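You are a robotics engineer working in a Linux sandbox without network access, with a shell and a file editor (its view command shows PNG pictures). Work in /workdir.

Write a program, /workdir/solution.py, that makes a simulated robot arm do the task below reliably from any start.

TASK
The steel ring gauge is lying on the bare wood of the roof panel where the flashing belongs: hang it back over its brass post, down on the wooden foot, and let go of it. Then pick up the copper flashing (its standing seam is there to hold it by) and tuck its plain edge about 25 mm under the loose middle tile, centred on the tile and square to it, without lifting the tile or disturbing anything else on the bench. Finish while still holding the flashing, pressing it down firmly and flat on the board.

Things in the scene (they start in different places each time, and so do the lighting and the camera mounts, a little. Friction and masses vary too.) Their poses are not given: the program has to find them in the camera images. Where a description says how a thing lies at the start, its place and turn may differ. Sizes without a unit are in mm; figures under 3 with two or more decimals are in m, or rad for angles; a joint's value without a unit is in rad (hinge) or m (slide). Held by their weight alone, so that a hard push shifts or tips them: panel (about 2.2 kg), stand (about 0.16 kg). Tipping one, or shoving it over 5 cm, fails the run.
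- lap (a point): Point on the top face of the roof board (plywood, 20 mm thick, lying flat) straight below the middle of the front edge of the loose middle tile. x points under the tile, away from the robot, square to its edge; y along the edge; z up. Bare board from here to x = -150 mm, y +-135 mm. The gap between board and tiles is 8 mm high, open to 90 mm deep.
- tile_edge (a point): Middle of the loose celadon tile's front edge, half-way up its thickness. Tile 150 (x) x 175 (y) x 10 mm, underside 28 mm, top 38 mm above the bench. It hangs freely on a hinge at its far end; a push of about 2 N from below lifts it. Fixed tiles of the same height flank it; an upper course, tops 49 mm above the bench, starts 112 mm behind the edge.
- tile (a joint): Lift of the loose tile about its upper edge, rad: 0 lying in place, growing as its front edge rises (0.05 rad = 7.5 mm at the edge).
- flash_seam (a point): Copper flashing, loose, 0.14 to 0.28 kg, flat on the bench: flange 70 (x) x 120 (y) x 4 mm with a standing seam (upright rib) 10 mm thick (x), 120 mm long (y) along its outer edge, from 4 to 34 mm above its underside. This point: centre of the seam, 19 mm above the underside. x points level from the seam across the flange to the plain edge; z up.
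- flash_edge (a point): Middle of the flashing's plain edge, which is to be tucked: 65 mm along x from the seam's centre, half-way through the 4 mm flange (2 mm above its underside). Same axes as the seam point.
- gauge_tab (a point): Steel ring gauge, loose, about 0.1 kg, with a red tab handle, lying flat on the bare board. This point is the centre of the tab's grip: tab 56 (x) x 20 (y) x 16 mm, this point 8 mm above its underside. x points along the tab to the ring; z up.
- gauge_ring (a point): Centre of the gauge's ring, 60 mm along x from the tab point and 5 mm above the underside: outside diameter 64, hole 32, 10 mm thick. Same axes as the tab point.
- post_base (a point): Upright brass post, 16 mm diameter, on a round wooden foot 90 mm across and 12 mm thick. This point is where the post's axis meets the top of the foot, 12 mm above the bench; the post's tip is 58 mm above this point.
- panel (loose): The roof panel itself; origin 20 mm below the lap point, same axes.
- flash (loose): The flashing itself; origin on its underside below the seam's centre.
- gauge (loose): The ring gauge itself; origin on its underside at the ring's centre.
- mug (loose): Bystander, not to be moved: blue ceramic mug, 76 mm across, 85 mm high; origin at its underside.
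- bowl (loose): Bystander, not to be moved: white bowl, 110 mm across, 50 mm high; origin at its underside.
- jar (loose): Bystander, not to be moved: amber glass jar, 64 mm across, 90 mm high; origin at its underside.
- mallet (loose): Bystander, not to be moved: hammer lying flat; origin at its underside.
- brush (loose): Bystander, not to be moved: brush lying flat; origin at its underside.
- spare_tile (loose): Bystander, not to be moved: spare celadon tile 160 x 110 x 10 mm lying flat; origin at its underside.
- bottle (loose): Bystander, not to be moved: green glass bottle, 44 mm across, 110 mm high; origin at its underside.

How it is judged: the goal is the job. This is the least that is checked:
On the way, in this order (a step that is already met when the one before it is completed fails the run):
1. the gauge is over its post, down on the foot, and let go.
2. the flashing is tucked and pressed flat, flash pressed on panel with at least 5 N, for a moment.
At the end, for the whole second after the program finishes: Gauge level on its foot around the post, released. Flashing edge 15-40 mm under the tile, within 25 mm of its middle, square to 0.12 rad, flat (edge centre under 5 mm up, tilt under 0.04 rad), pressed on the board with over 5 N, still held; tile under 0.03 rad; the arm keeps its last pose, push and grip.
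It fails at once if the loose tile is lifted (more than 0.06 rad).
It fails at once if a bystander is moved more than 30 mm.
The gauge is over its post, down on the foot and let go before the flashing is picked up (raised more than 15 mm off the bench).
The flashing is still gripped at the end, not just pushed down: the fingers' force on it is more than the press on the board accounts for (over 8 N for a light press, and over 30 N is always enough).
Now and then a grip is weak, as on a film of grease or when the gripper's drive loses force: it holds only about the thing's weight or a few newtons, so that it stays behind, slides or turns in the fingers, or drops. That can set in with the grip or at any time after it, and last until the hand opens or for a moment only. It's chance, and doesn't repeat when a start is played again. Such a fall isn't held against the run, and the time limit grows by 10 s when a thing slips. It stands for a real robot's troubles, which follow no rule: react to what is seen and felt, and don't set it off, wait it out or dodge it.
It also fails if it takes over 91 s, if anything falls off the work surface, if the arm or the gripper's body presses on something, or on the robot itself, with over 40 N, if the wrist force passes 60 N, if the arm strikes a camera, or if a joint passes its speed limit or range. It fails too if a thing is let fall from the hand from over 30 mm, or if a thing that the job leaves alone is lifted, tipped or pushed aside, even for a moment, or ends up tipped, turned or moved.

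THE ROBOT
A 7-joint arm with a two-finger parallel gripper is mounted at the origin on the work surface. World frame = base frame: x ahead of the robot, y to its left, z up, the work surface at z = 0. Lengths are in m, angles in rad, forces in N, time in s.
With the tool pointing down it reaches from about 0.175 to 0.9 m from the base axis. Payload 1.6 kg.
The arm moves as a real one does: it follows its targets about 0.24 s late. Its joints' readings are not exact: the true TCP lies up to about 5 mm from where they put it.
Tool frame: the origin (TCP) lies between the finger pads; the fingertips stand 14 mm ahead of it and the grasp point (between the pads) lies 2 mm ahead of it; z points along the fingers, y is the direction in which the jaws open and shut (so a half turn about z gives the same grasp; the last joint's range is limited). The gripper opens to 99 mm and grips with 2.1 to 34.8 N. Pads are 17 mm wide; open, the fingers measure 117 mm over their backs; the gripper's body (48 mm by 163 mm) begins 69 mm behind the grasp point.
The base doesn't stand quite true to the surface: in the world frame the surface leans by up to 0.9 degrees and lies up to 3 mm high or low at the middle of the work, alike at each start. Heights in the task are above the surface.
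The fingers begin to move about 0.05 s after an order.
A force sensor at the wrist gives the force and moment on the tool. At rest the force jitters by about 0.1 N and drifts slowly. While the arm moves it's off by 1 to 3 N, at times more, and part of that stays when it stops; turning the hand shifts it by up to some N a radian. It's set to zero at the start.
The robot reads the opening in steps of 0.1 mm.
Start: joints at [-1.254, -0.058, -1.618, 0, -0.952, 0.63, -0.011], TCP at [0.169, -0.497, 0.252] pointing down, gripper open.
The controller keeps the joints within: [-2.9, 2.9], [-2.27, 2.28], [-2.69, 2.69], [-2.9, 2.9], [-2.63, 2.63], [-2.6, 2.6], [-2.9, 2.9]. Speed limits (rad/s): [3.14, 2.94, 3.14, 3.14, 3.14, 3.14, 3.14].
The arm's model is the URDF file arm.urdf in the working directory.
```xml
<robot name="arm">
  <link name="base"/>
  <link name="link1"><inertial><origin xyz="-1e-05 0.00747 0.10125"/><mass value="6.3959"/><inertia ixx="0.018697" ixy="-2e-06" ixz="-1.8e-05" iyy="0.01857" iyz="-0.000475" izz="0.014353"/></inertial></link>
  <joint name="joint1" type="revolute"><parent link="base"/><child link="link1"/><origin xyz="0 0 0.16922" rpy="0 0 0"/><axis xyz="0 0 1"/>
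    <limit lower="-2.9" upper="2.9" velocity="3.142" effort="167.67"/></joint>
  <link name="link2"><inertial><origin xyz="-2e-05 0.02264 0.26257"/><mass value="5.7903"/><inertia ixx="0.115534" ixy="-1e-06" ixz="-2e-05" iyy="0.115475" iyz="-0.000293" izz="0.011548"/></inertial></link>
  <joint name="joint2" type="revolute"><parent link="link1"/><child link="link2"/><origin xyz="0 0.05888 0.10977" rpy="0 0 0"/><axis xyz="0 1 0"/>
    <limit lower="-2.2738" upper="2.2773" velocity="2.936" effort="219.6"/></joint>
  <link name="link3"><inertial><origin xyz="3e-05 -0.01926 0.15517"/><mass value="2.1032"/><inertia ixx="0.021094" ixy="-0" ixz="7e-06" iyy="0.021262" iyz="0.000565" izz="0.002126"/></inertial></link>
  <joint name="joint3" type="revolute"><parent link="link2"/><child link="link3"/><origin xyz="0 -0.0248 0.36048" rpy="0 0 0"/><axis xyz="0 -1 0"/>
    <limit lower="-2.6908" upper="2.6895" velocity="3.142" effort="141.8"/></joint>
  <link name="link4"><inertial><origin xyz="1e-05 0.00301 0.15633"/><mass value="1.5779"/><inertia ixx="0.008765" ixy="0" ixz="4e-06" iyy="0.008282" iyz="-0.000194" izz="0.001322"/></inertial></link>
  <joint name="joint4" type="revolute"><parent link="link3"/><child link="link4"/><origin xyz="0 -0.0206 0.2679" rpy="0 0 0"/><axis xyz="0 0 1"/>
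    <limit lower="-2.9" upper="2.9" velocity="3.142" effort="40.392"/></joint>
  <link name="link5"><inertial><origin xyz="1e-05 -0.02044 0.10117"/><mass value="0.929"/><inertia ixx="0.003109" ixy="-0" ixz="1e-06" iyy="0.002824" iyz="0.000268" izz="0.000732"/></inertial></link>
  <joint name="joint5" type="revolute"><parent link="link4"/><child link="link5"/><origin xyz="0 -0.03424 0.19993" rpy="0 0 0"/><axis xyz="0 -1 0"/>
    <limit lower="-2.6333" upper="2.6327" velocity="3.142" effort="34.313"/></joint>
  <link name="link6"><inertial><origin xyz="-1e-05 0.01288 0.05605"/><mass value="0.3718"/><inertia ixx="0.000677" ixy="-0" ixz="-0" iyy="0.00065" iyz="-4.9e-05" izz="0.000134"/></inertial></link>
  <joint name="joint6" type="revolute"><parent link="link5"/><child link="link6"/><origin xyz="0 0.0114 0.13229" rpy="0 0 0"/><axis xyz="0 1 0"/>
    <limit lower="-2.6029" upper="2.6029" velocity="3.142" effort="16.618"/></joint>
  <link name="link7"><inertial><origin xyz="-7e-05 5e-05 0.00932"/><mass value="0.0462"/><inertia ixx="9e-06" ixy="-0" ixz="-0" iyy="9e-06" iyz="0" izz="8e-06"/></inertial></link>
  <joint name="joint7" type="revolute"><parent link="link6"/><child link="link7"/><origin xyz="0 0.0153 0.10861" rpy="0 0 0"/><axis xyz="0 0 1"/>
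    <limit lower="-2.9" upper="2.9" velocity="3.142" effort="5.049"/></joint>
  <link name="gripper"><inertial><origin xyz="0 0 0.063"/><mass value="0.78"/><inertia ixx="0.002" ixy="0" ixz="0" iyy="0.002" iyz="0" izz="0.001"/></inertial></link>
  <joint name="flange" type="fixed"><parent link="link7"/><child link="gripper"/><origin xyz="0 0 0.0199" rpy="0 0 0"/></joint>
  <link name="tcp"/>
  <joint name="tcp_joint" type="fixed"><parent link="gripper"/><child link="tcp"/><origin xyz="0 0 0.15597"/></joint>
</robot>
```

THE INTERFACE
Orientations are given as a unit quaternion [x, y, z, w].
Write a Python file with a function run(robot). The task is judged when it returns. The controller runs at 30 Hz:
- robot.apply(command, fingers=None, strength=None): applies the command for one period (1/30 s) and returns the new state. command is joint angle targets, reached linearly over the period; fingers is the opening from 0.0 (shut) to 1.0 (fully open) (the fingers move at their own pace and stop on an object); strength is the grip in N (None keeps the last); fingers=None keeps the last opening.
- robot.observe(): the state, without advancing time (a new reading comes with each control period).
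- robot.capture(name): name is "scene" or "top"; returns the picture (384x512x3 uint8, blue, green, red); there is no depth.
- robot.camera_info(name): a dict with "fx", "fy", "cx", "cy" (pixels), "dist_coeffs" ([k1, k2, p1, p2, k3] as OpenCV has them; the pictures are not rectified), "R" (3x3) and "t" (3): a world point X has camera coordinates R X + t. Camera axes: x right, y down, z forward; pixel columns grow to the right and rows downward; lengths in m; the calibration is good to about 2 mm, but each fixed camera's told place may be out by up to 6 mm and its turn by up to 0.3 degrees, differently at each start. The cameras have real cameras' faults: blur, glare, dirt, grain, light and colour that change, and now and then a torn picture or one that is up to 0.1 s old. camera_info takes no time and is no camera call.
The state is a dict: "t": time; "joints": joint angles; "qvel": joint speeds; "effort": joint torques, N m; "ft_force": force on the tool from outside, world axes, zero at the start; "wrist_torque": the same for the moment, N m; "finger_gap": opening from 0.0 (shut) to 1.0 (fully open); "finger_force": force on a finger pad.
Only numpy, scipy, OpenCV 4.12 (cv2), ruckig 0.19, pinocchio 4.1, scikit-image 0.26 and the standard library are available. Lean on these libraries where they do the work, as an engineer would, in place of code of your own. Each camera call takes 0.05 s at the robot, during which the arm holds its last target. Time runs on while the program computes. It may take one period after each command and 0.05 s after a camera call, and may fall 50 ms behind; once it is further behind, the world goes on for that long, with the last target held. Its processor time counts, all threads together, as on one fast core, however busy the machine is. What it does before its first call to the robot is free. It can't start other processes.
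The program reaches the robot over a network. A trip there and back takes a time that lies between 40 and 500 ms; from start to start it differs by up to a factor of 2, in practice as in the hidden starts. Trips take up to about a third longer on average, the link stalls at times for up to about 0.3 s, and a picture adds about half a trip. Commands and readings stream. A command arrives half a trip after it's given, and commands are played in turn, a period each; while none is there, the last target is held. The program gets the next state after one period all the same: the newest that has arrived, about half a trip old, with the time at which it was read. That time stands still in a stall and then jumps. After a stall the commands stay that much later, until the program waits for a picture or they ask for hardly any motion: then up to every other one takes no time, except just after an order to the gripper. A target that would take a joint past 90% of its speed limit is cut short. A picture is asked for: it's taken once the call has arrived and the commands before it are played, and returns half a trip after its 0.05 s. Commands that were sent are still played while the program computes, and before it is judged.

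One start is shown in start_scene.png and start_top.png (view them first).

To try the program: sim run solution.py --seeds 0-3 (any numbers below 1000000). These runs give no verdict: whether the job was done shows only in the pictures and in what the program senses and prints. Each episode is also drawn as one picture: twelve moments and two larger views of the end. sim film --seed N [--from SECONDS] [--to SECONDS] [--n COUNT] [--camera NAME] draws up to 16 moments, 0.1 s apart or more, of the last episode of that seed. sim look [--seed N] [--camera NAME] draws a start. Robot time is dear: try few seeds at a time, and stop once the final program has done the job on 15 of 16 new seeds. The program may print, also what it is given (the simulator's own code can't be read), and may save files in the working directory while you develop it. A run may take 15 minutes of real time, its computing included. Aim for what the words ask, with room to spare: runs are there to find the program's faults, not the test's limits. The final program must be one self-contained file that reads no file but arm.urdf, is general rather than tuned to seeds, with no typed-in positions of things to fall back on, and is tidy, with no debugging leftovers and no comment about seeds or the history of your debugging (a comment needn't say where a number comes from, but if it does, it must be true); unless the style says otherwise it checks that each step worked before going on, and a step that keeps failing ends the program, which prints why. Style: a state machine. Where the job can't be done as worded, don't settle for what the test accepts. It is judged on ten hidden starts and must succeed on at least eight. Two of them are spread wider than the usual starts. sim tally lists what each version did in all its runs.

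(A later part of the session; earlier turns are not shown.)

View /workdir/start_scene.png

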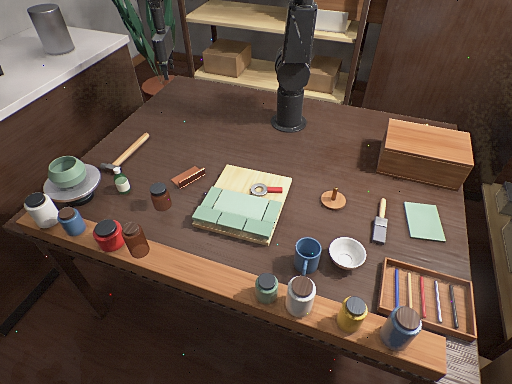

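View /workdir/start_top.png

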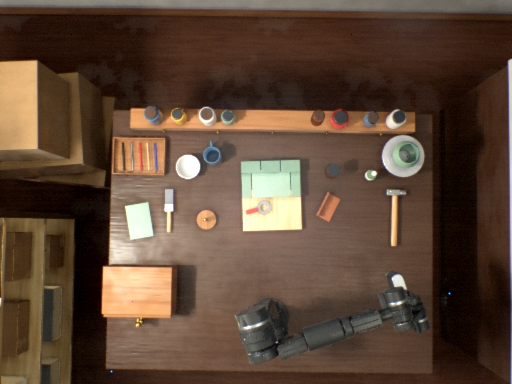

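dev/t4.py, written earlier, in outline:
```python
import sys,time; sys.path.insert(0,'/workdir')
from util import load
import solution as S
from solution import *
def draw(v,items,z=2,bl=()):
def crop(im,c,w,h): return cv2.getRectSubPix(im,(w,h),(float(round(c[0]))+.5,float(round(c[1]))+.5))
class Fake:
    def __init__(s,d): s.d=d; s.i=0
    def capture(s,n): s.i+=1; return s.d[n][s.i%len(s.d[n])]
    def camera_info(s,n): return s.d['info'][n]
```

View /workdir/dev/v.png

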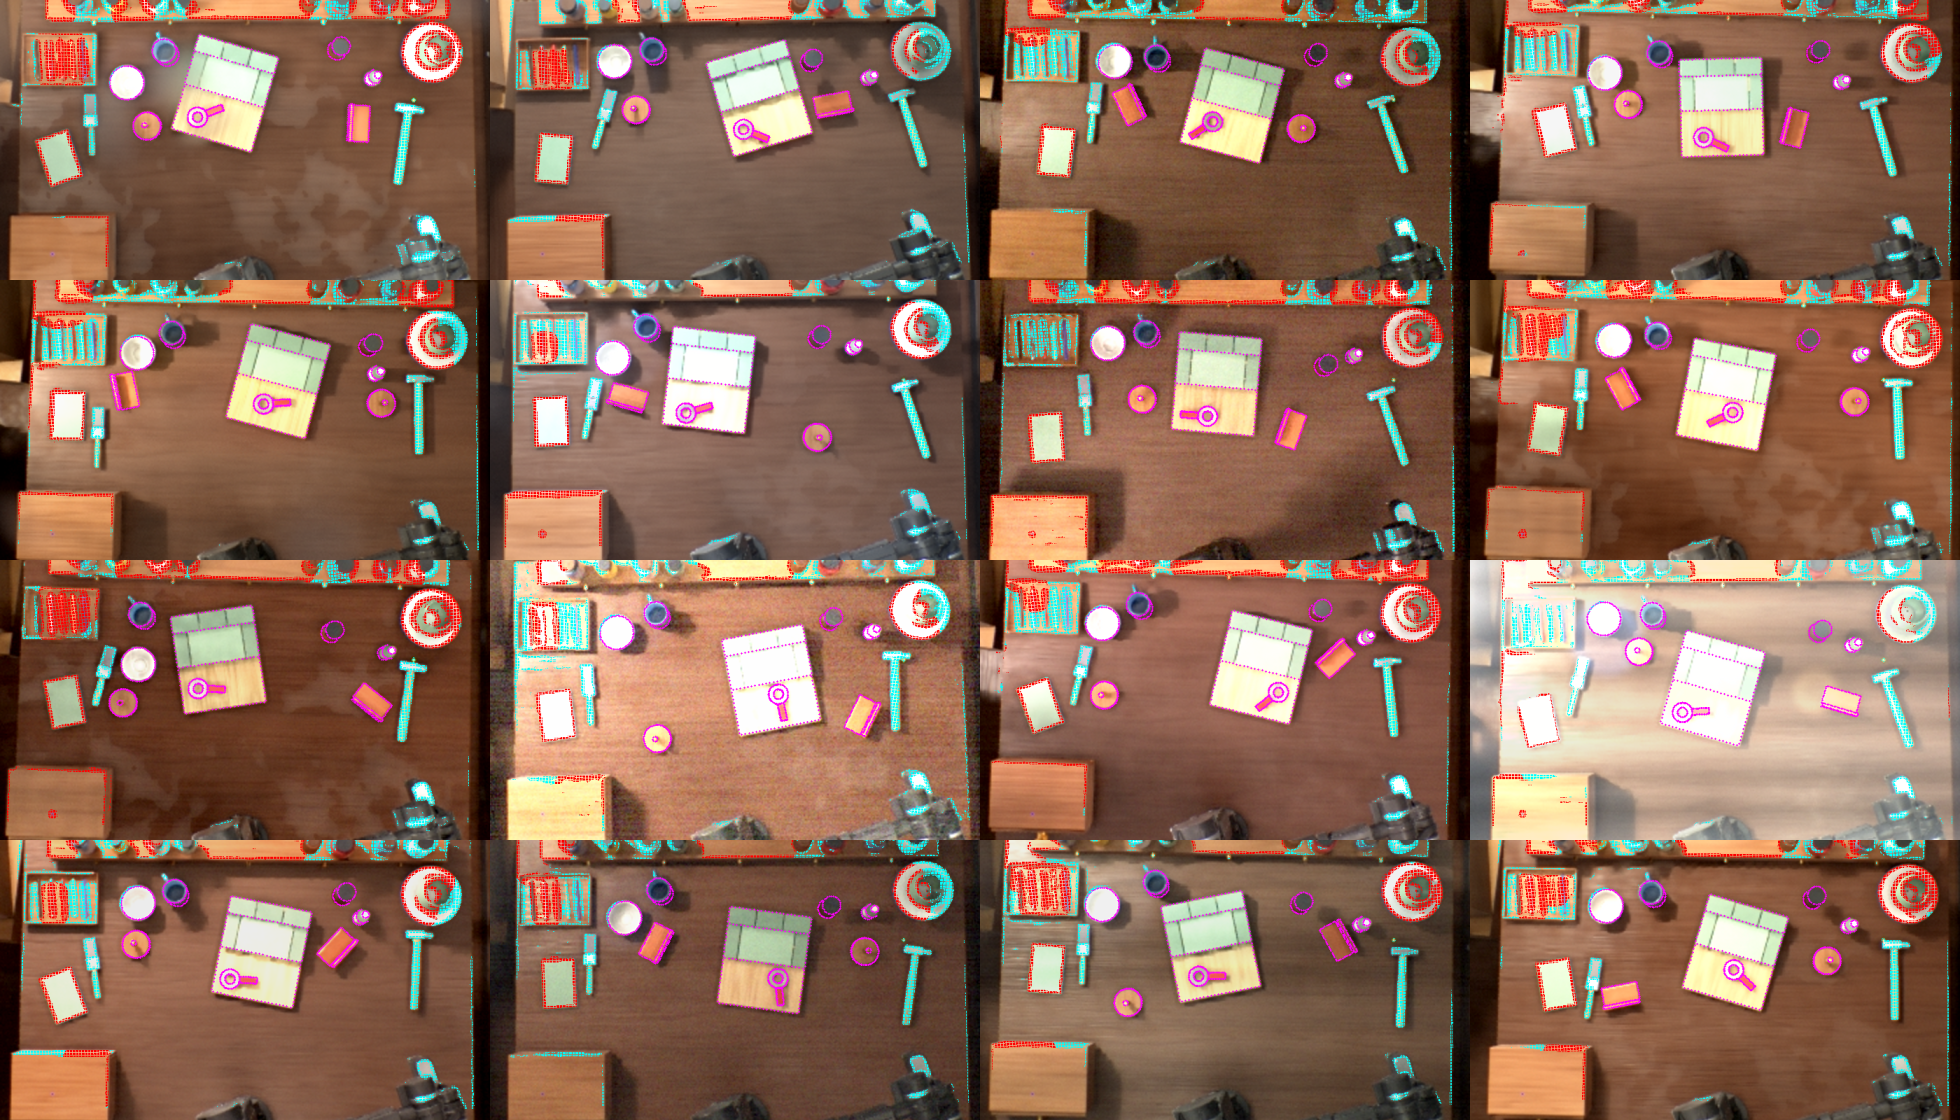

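```bash
cd /workdir; mkdir -p dev/run; cat > dev/hook.py <<'E'

import pickle
_D={'log':[],'views':[],'fits':[],'ev':[]}
_step=Arm.step
def _s(self,pose=None,**g):
    _step(self,pose,**g); s=self.state
    _D['log'].append(np.r_[s['t'],self.target,self.pose,s['ft_force'],s['wrist_torque'],s['finger_gap']*99,s['finger_force']])
Arm.step=_s
_vi=View.__init__
def _v(self,info,frames,shift):
    _vi(self,info,frames,shift); self.k=len(_D['views']); _D['views'].append((info,frames,shift))
View.__init__=_v
_rf=refine
def refine(model,pose,views,blockers=(),*a,**k):
    r=_rf(model,pose,views,blockers,*a,**k)
    if blockers and blockers[-1][0] is HAND:
        _D['fits'].append((views[0].k,model.name,pose,r[0],r[1],[(m.name,p) for m,p in blockers]))
    return r
_rp=Job.report
def _r(self,m): _D['ev'].append((self.arm.state['t'],m)); _D['he']=self.arm.height_error
Job.report=_r
_run=run
def run(robot):
    key='%08d'%(abs(robot.camera_info('top')['t'][0])*1e12%1e8)
    try: _run(globals().get('WRAP',lambda r:r)(robot))
    finally:
        print('KEY',key,'height_error %.1f'%(_D['he']*1e3))
        print(' | '.join('%.1f %s'%e for e in _D['ev']))
        out=''
        for k,g in itertools.groupby(_D['fits'],lambda f:f[0]):
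            g=list(g); f=g[0]; out+='%s(%.1f,%.1f)%.2f%s '%(f[1][0],*((f[3]-f[2])[:2]*1e3),f[4],'/%.2f'%max(x[4] for x in g[1:]) if len(g)>1 else '')
        print(out)
        pickle.dump(_D,open(f'/workdir/dev/run/{key}.pkl','wb'))
E
cat > dev/go.sh <<'E'
#!/bin/bash
cd /workdir; cat solution.py dev/hook.py $2 > dev/dbg.py; sim run dev/dbg.py --seeds $1 > dev/last.log
awk '/^seed [0-9]+:/{s=$2; sub(":","",s)} /KEY/{print "mv dev/run/"$2".pkl dev/run/s"s".pkl"}' dev/last.log | sh
grep -v 'printed:' dev/last.log | sed 's/(forces smoothed.*limit)//'
E
cat > dev/show.py <<'E'
from t4 import *
import pickle
M={m.name:m for m in [PANEL,STAND,GAUGE,FLASH,HAND,*BYSTANDERS]}
rows=[]
for s in sys.argv[1:]:
    D=pickle.load(open(f'/workdir/dev/run/s{s}.pkl','rb')); T=[]
    for k,g in itertools.groupby(D['fits'],lambda f:f[0]):
        f=list(g)[0]; v=View(*D['views'][k]); m=M[f[1]]
        T.append(crop(draw(v,[(m,f[3])],2,[(M[n],p) for n,p in f[5]]),v.project(to_bench(f[3],[m.middle,0,.02]))*2,240,240))
    while len(T)%8: T.append(T[0]*0)
    rows+=[np.hstack(T[i:i+8]) for i in range(0,len(T),8)]
cv2.imwrite('/workdir/dev/v.png',np.vstack(rows))
E
cat > dev/lg.py <<'E'
import pickle,sys,numpy as np
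D=pickle.load(open(f'/workdir/dev/run/s{sys.argv[1]}.pkl','rb'));L=np.array(D['log'])
for r in L[(L[:,0]>float(sys.argv[2]))&(L[:,0]<float(sys.argv[3]))][::int(sys.argv[4])]:
    print('%.2f zt %.1f p %.1f %.1f %.1f F %.1f %.1f %.1f M %.2f %.2f %.2f g %.1f %.1f'%(r[0],r[3]*1e3,*r[7:10]*1e3,*r[13:]))
E
chmod +x dev/go.sh; dev/go.sh 3-4
```

```text
seed 3: ran (46.16 s, 2.45 s of it while the program computed)
  peaks : {'wrist_N': 18.09, 'joint_speed': 0.55}
    KEY 91132746 height_error 0.3
    0.0 survey | 0.0 pick_gauge | 12.1 carry_gauge | 14.8 align_gauge | 17.7 lower_gauge | 22.1 release_gauge | 23.6 the gauge lies on the foot, 1.3 mm off the post's axis | 23.6 pick_flashing | 30.2 carry_flashing | 33.2 land_flashing | 36.6 tuck_flashing | 40.5 tuck_flashing | 40.6 the edge is 23.2 mm under the tile, 0.5 mm off centre | 40.6 press_flashing | 44.7 done: pressing with 10.7 N, gripping with 34.7 N
    g(-1.9,0.4)0.55/0.48 g(0.4,0.0)0.56/0.47 g(0.9,1.0)0.58 f(4.6,-3.1)0.53 f(-2.1,-1.9)0.61 f(-1.5,0.4)0.55 
seed 4: ran (66.37 s, 2.65 s of it while the program computed)
  peaks : {'wrist_N': 12.68, 'joint_speed': 0.57}
    Giving up: step 'tuck_flashing' keeps failing
    KEY 68254208 height_error 0.3
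    0.0 survey | 0.0 pick_gauge | 11.4 carry_gauge | 14.3 align_gauge | 16.9 lower_gauge | 21.3 release_gauge | 22.7 the gauge lies on the foot, 3.3 mm off the post's axis | 22.7 pick_flashing | 29.8 carry_flashing | 33.4 land_flashing | 36.6 tuck_flashing | 40.7 tuck_flashing | 40.8 the edge is 22.7 mm under the tile, -2.6 mm off centre | 40.8 press_flashing | 45.0 ! the push did not become steady | 45.0 tuck_flashing | 45.8 the edge is 22.8 mm under the tile, -3.7 mm off centre | 45.8 press_flashing | 50.0 ! the push did not become steady | 50.0 tuck_flashing | 50.8 the edge is 22.4 mm under the tile, -3.8 mm off centre | 50.8 press_flashing | 55.0 ! the push did not become steady | 55.0 tuck_flashing | 55.8 the edge is 22.3 mm under the tile, -3.2 mm off centre | 55.8 press_flashing | 60.0 ! the push did not become steady | 60.0 tuck_flashing | 60.8 the edge is 22.6 mm under the tile, -3.1 mm off centre | 60.8 press_flashing | 65.0 ! the push did not become steady
    g(-1.5,-2.5)0.40/0.39 g(-1.0,1.5)0.40/0.32 g(-1.0,-3.1)0.47 f(-4.0,5.6)0.50 f(-1.5,1.6)0.56 f(-2.5,-2.1)0.44 f(-0.2,-1.0)0.46 f(-0.4,0.0)0.45 f(0.0,0.6)0.46 f(0.4,0.0)0.45 
seed 3 drawn, picture: /workdir/pics/film_19_3.png
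seed 4 drawn, picture: /workdir/pics/film_19_4.png
2 run
```

```bash
cd /workdir/dev; python3 show.py 3 4; python3 lg.py 4 34 45 6; python3 lg.py 3 40.6 45 8
```

View /workdir/dev/v.png

View /workdir/pics/film_19_3.png

```text
34.21 zt 68.0 p 494.4 -56.2 68.1 F 5.1 1.6 -1.8 M 0.04 -0.12 -0.06 g 9.8 34.8
34.41 zt 68.0 p 494.4 -56.2 68.0 F 5.0 1.4 -1.8 M 0.04 -0.12 -0.06 g 9.8 34.8
34.62 zt 65.4 p 494.4 -56.2 68.0 F 5.1 1.8 -1.5 M 0.04 -0.12 -0.06 g 9.8 34.8
34.82 zt 60.4 p 494.9 -56.3 67.0 F 4.6 2.2 -2.4 M 0.04 -0.13 -0.06 g 9.8 34.8
35.01 zt 55.4 p 495.4 -57.0 63.0 F 5.2 1.5 -1.7 M 0.05 -0.12 -0.06 g 9.8 34.8
35.21 zt 50.4 p 496.2 -58.6 58.2 F 5.0 1.4 -1.6 M 0.05 -0.12 -0.06 g 9.8 34.8
35.41 zt 47.0 p 497.2 -60.1 53.3 F 4.1 1.5 -2.1 M 0.03 -0.11 -0.06 g 9.8 34.8
35.62 zt 47.0 p 497.9 -61.3 48.6 F 5.1 1.8 -2.0 M 0.03 -0.11 -0.06 g 9.8 34.8
35.81 zt 47.0 p 498.3 -61.7 47.4 F 4.9 1.8 -2.1 M 0.05 -0.11 -0.06 g 9.8 34.8
36.02 zt 45.9 p 498.5 -61.8 47.3 F 4.8 1.7 -1.6 M 0.05 -0.10 -0.06 g 9.8 34.8
36.22 zt 44.3 p 498.5 -61.8 46.6 F 4.8 1.9 -1.9 M 0.05 -0.12 -0.06 g 9.8 34.8
36.41 zt 42.7 p 498.4 -61.8 45.2 F 5.0 1.8 -1.9 M 0.04 -0.12 -0.06 g 9.8 34.8
36.61 zt 41.1 p 498.4 -61.8 43.8 F 3.6 1.6 6.3 M 0.07 0.10 -0.05 g 9.8 34.8
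36.82 zt 45.3 p 498.9 -61.9 43.8 F 2.1 2.0 10.8 M 0.16 0.36 -0.05 g 9.8 34.8
37.02 zt 45.3 p 498.7 -61.9 43.8 F 5.5 1.8 -1.1 M 0.08 -0.18 -0.07 g 9.8 34.8
37.21 zt 45.3 p 497.7 -61.7 44.2 F 5.2 2.0 -2.3 M 0.04 -0.12 -0.06 g 9.8 34.8
37.27 zt 45.3 p 497.8 -61.7 44.4 F 4.7 1.8 -2.2 M 0.04 -0.12 -0.06 g 9.8 34.8
38.29 zt 45.3 p 498.4 -61.8 45.3 F 5.2 1.9 -2.4 M 0.04 -0.12 -0.06 g 9.8 34.8
38.48 zt 45.3 p 498.4 -61.8 45.3 F 4.9 1.9 -2.4 M 0.04 -0.12 -0.06 g 9.8 34.8
38.68 zt 45.3 p 500.4 -62.2 45.9 F 4.4 1.5 -2.3 M 0.04 -0.11 -0.06 g 9.8 34.8
38.89 zt 45.3 p 505.3 -63.5 45.4 F 4.0 2.0 -3.0 M 0.05 -0.11 -0.06 g 9.8 34.8
39.09 zt 45.3 p 510.8 -65.0 45.2 F 5.6 1.9 -1.6 M 0.05 -0.12 -0.07 g 9.8 34.8
39.29 zt 45.3 p 516.6 -66.6 45.3 F 4.6 2.1 -2.4 M 0.03 -0.11 -0.06 g 9.8 34.8
39.49 zt 45.3 p 522.4 -68.2 45.3 F 4.9 1.7 -2.1 M 0.04 -0.12 -0.06 g 9.8 34.8
39.68 zt 45.3 p 528.0 -69.7 45.3 F 5.0 1.9 -1.5 M 0.04 -0.12 -0.06 g 9.8 34.8
39.89 zt 45.3 p 534.1 -71.4 45.3 F 4.6 2.3 -2.3 M 0.04 -0.11 -0.06 g 9.8 34.8
40.08 zt 45.3 p 539.7 -73.0 45.3 F 4.5 2.2 -1.8 M 0.04 -0.11 -0.06 g 9.8 34.8
40.19 zt 45.3 p 542.9 -73.9 45.3 F 4.6 1.9 -2.2 M 0.04 -0.12 -0.06 g 9.8 34.8
40.48 zt 45.3 p 550.3 -76.0 45.2 F 4.6 1.2 -2.1 M 0.03 -0.11 -0.05 g 9.8 34.8
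40.68 zt 45.3 p 552.5 -76.6 45.2 F 5.2 1.5 -1.7 M 0.05 -0.12 -0.06 g 9.8 34.8
41.50 zt 45.3 p 553.3 -76.8 45.3 F 5.0 1.6 -2.0 M 0.04 -0.12 -0.06 g 9.8 34.8
41.70 zt 42.2 p 553.2 -76.8 45.2 F 5.2 1.7 -1.9 M 0.03 -0.12 -0.06 g 9.8 34.8
41.90 zt 40.5 p 553.7 -77.0 43.7 F 2.7 1.5 10.6 M 0.13 0.28 -0.05 g 9.8 34.8
42.10 zt 43.4 p 554.1 -77.0 43.7 F 2.1 1.9 10.2 M 0.16 0.38 -0.04 g 9.8 34.8
42.29 zt 42.2 p 554.1 -77.0 43.8 F 3.5 1.7 5.3 M 0.11 0.13 -0.05 g 9.8 34.8
42.49 zt 42.0 p 554.1 -77.0 43.8 F 3.7 1.6 5.2 M 0.10 0.13 -0.04 g 9.8 34.8
42.70 zt 42.3 p 554.1 -77.0 43.8 F 3.3 1.6 7.5 M 0.12 0.19 -0.05 g 9.8 34.8
42.89 zt 42.4 p 554.1 -77.0 43.8 F 3.4 1.6 7.5 M 0.12 0.20 -0.05 g 9.8 34.8
43.10 zt 42.3 p 554.1 -77.0 43.8 F 3.3 1.6 7.6 M 0.12 0.20 -0.04 g 9.8 34.8
43.28 zt 42.2 p 554.1 -77.0 43.8 F 3.3 1.5 7.3 M 0.12 0.20 -0.05 g 9.8 34.8
43.49 zt 42.3 p 554.1 -77.0 43.8 F 3.2 1.5 7.4 M 0.12 0.19 -0.05 g 9.8 34.8
43.69 zt 42.2 p 554.1 -77.0 43.8 F 3.2 1.6 7.5 M 0.12 0.20 -0.04 g 9.8 34.8
43.89 zt 42.1 p 554.1 -77.0 43.8 F 3.3 1.5 7.4 M 0.12 0.20 -0.05 g 9.8 34.8
44.09 zt 42.0 p 554.1 -77.0 43.8 F 3.3 1.7 7.2 M 0.12 0.20 -0.04 g 9.8 34.8
44.30 zt 42.0 p 554.1 -77.0 43.8 F 3.3 1.8 7.7 M 0.13 0.22 -0.05 g 9.8 34.8
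44.49 zt 42.0 p 554.1 -77.0 43.8 F 3.1 1.6 7.9 M 0.13 0.26 -0.04 g 9.8 34.8
44.69 zt 42.0 p 554.1 -77.0 43.8 F 3.0 1.8 7.8 M 0.13 0.26 -0.04 g 9.8 34.8
44.89 zt 42.0 p 554.1 -77.0 43.8 F 3.0 1.8 8.0 M 0.13 0.26 -0.05 g 9.8 34.8
41.24 zt 44.7 p 502.8 17.9 44.7 F -2.0 -1.6 -1.7 M -0.03 0.06 -0.01 g 9.8 34.7
41.51 zt 41.4 p 502.8 17.9 44.7 F -2.1 -1.7 -1.6 M -0.02 0.04 -0.01 g 9.8 34.7
41.77 zt 43.0 p 503.4 17.8 43.1 F -4.1 -2.0 9.8 M -0.08 0.48 -0.01 g 9.8 34.7
42.04 zt 43.3 p 503.4 17.8 43.1 F -5.4 -2.2 11.0 M -0.10 0.69 -0.01 g 9.8 34.7
42.31 zt 40.9 p 503.4 17.8 43.1 F -3.1 -2.2 3.9 M -0.12 0.27 -0.01 g 9.8 34.7
42.58 zt 42.8 p 503.4 17.8 43.1 F -5.6 -2.1 11.5 M -0.09 0.71 -0.01 g 9.8 34.7
42.84 zt 42.0 p 503.4 17.8 43.1 F -3.8 -2.2 6.8 M -0.10 0.41 -0.01 g 9.8 34.7
43.11 zt 41.3 p 503.4 17.8 43.1 F -3.2 -2.4 6.0 M -0.11 0.32 -0.01 g 9.8 34.7
43.37 zt 42.5 p 503.4 17.8 43.1 F -5.2 -2.1 10.8 M -0.09 0.65 -0.01 g 9.8 34.7
43.63 zt 42.0 p 503.4 17.8 43.1 F -4.4 -2.3 8.4 M -0.10 0.49 -0.01 g 9.8 34.7
43.90 zt 41.6 p 503.4 17.8 43.1 F -3.8 -2.0 7.6 M -0.10 0.40 -0.01 g 9.8 34.7
44.17 zt 41.6 p 503.4 17.8 43.1 F -4.2 -2.2 8.3 M -0.10 0.46 -0.01 g 9.8 34.7
44.44 zt 41.8 p 503.4 17.8 43.1 F -4.6 -2.2 9.0 M -0.10 0.52 -0.01 g 9.8 34.7
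44.70 zt 41.8 p 503.4 17.8 43.1 F -4.7 -2.1 8.8 M -0.10 0.53 -0.01 g 9.8 34.7
```

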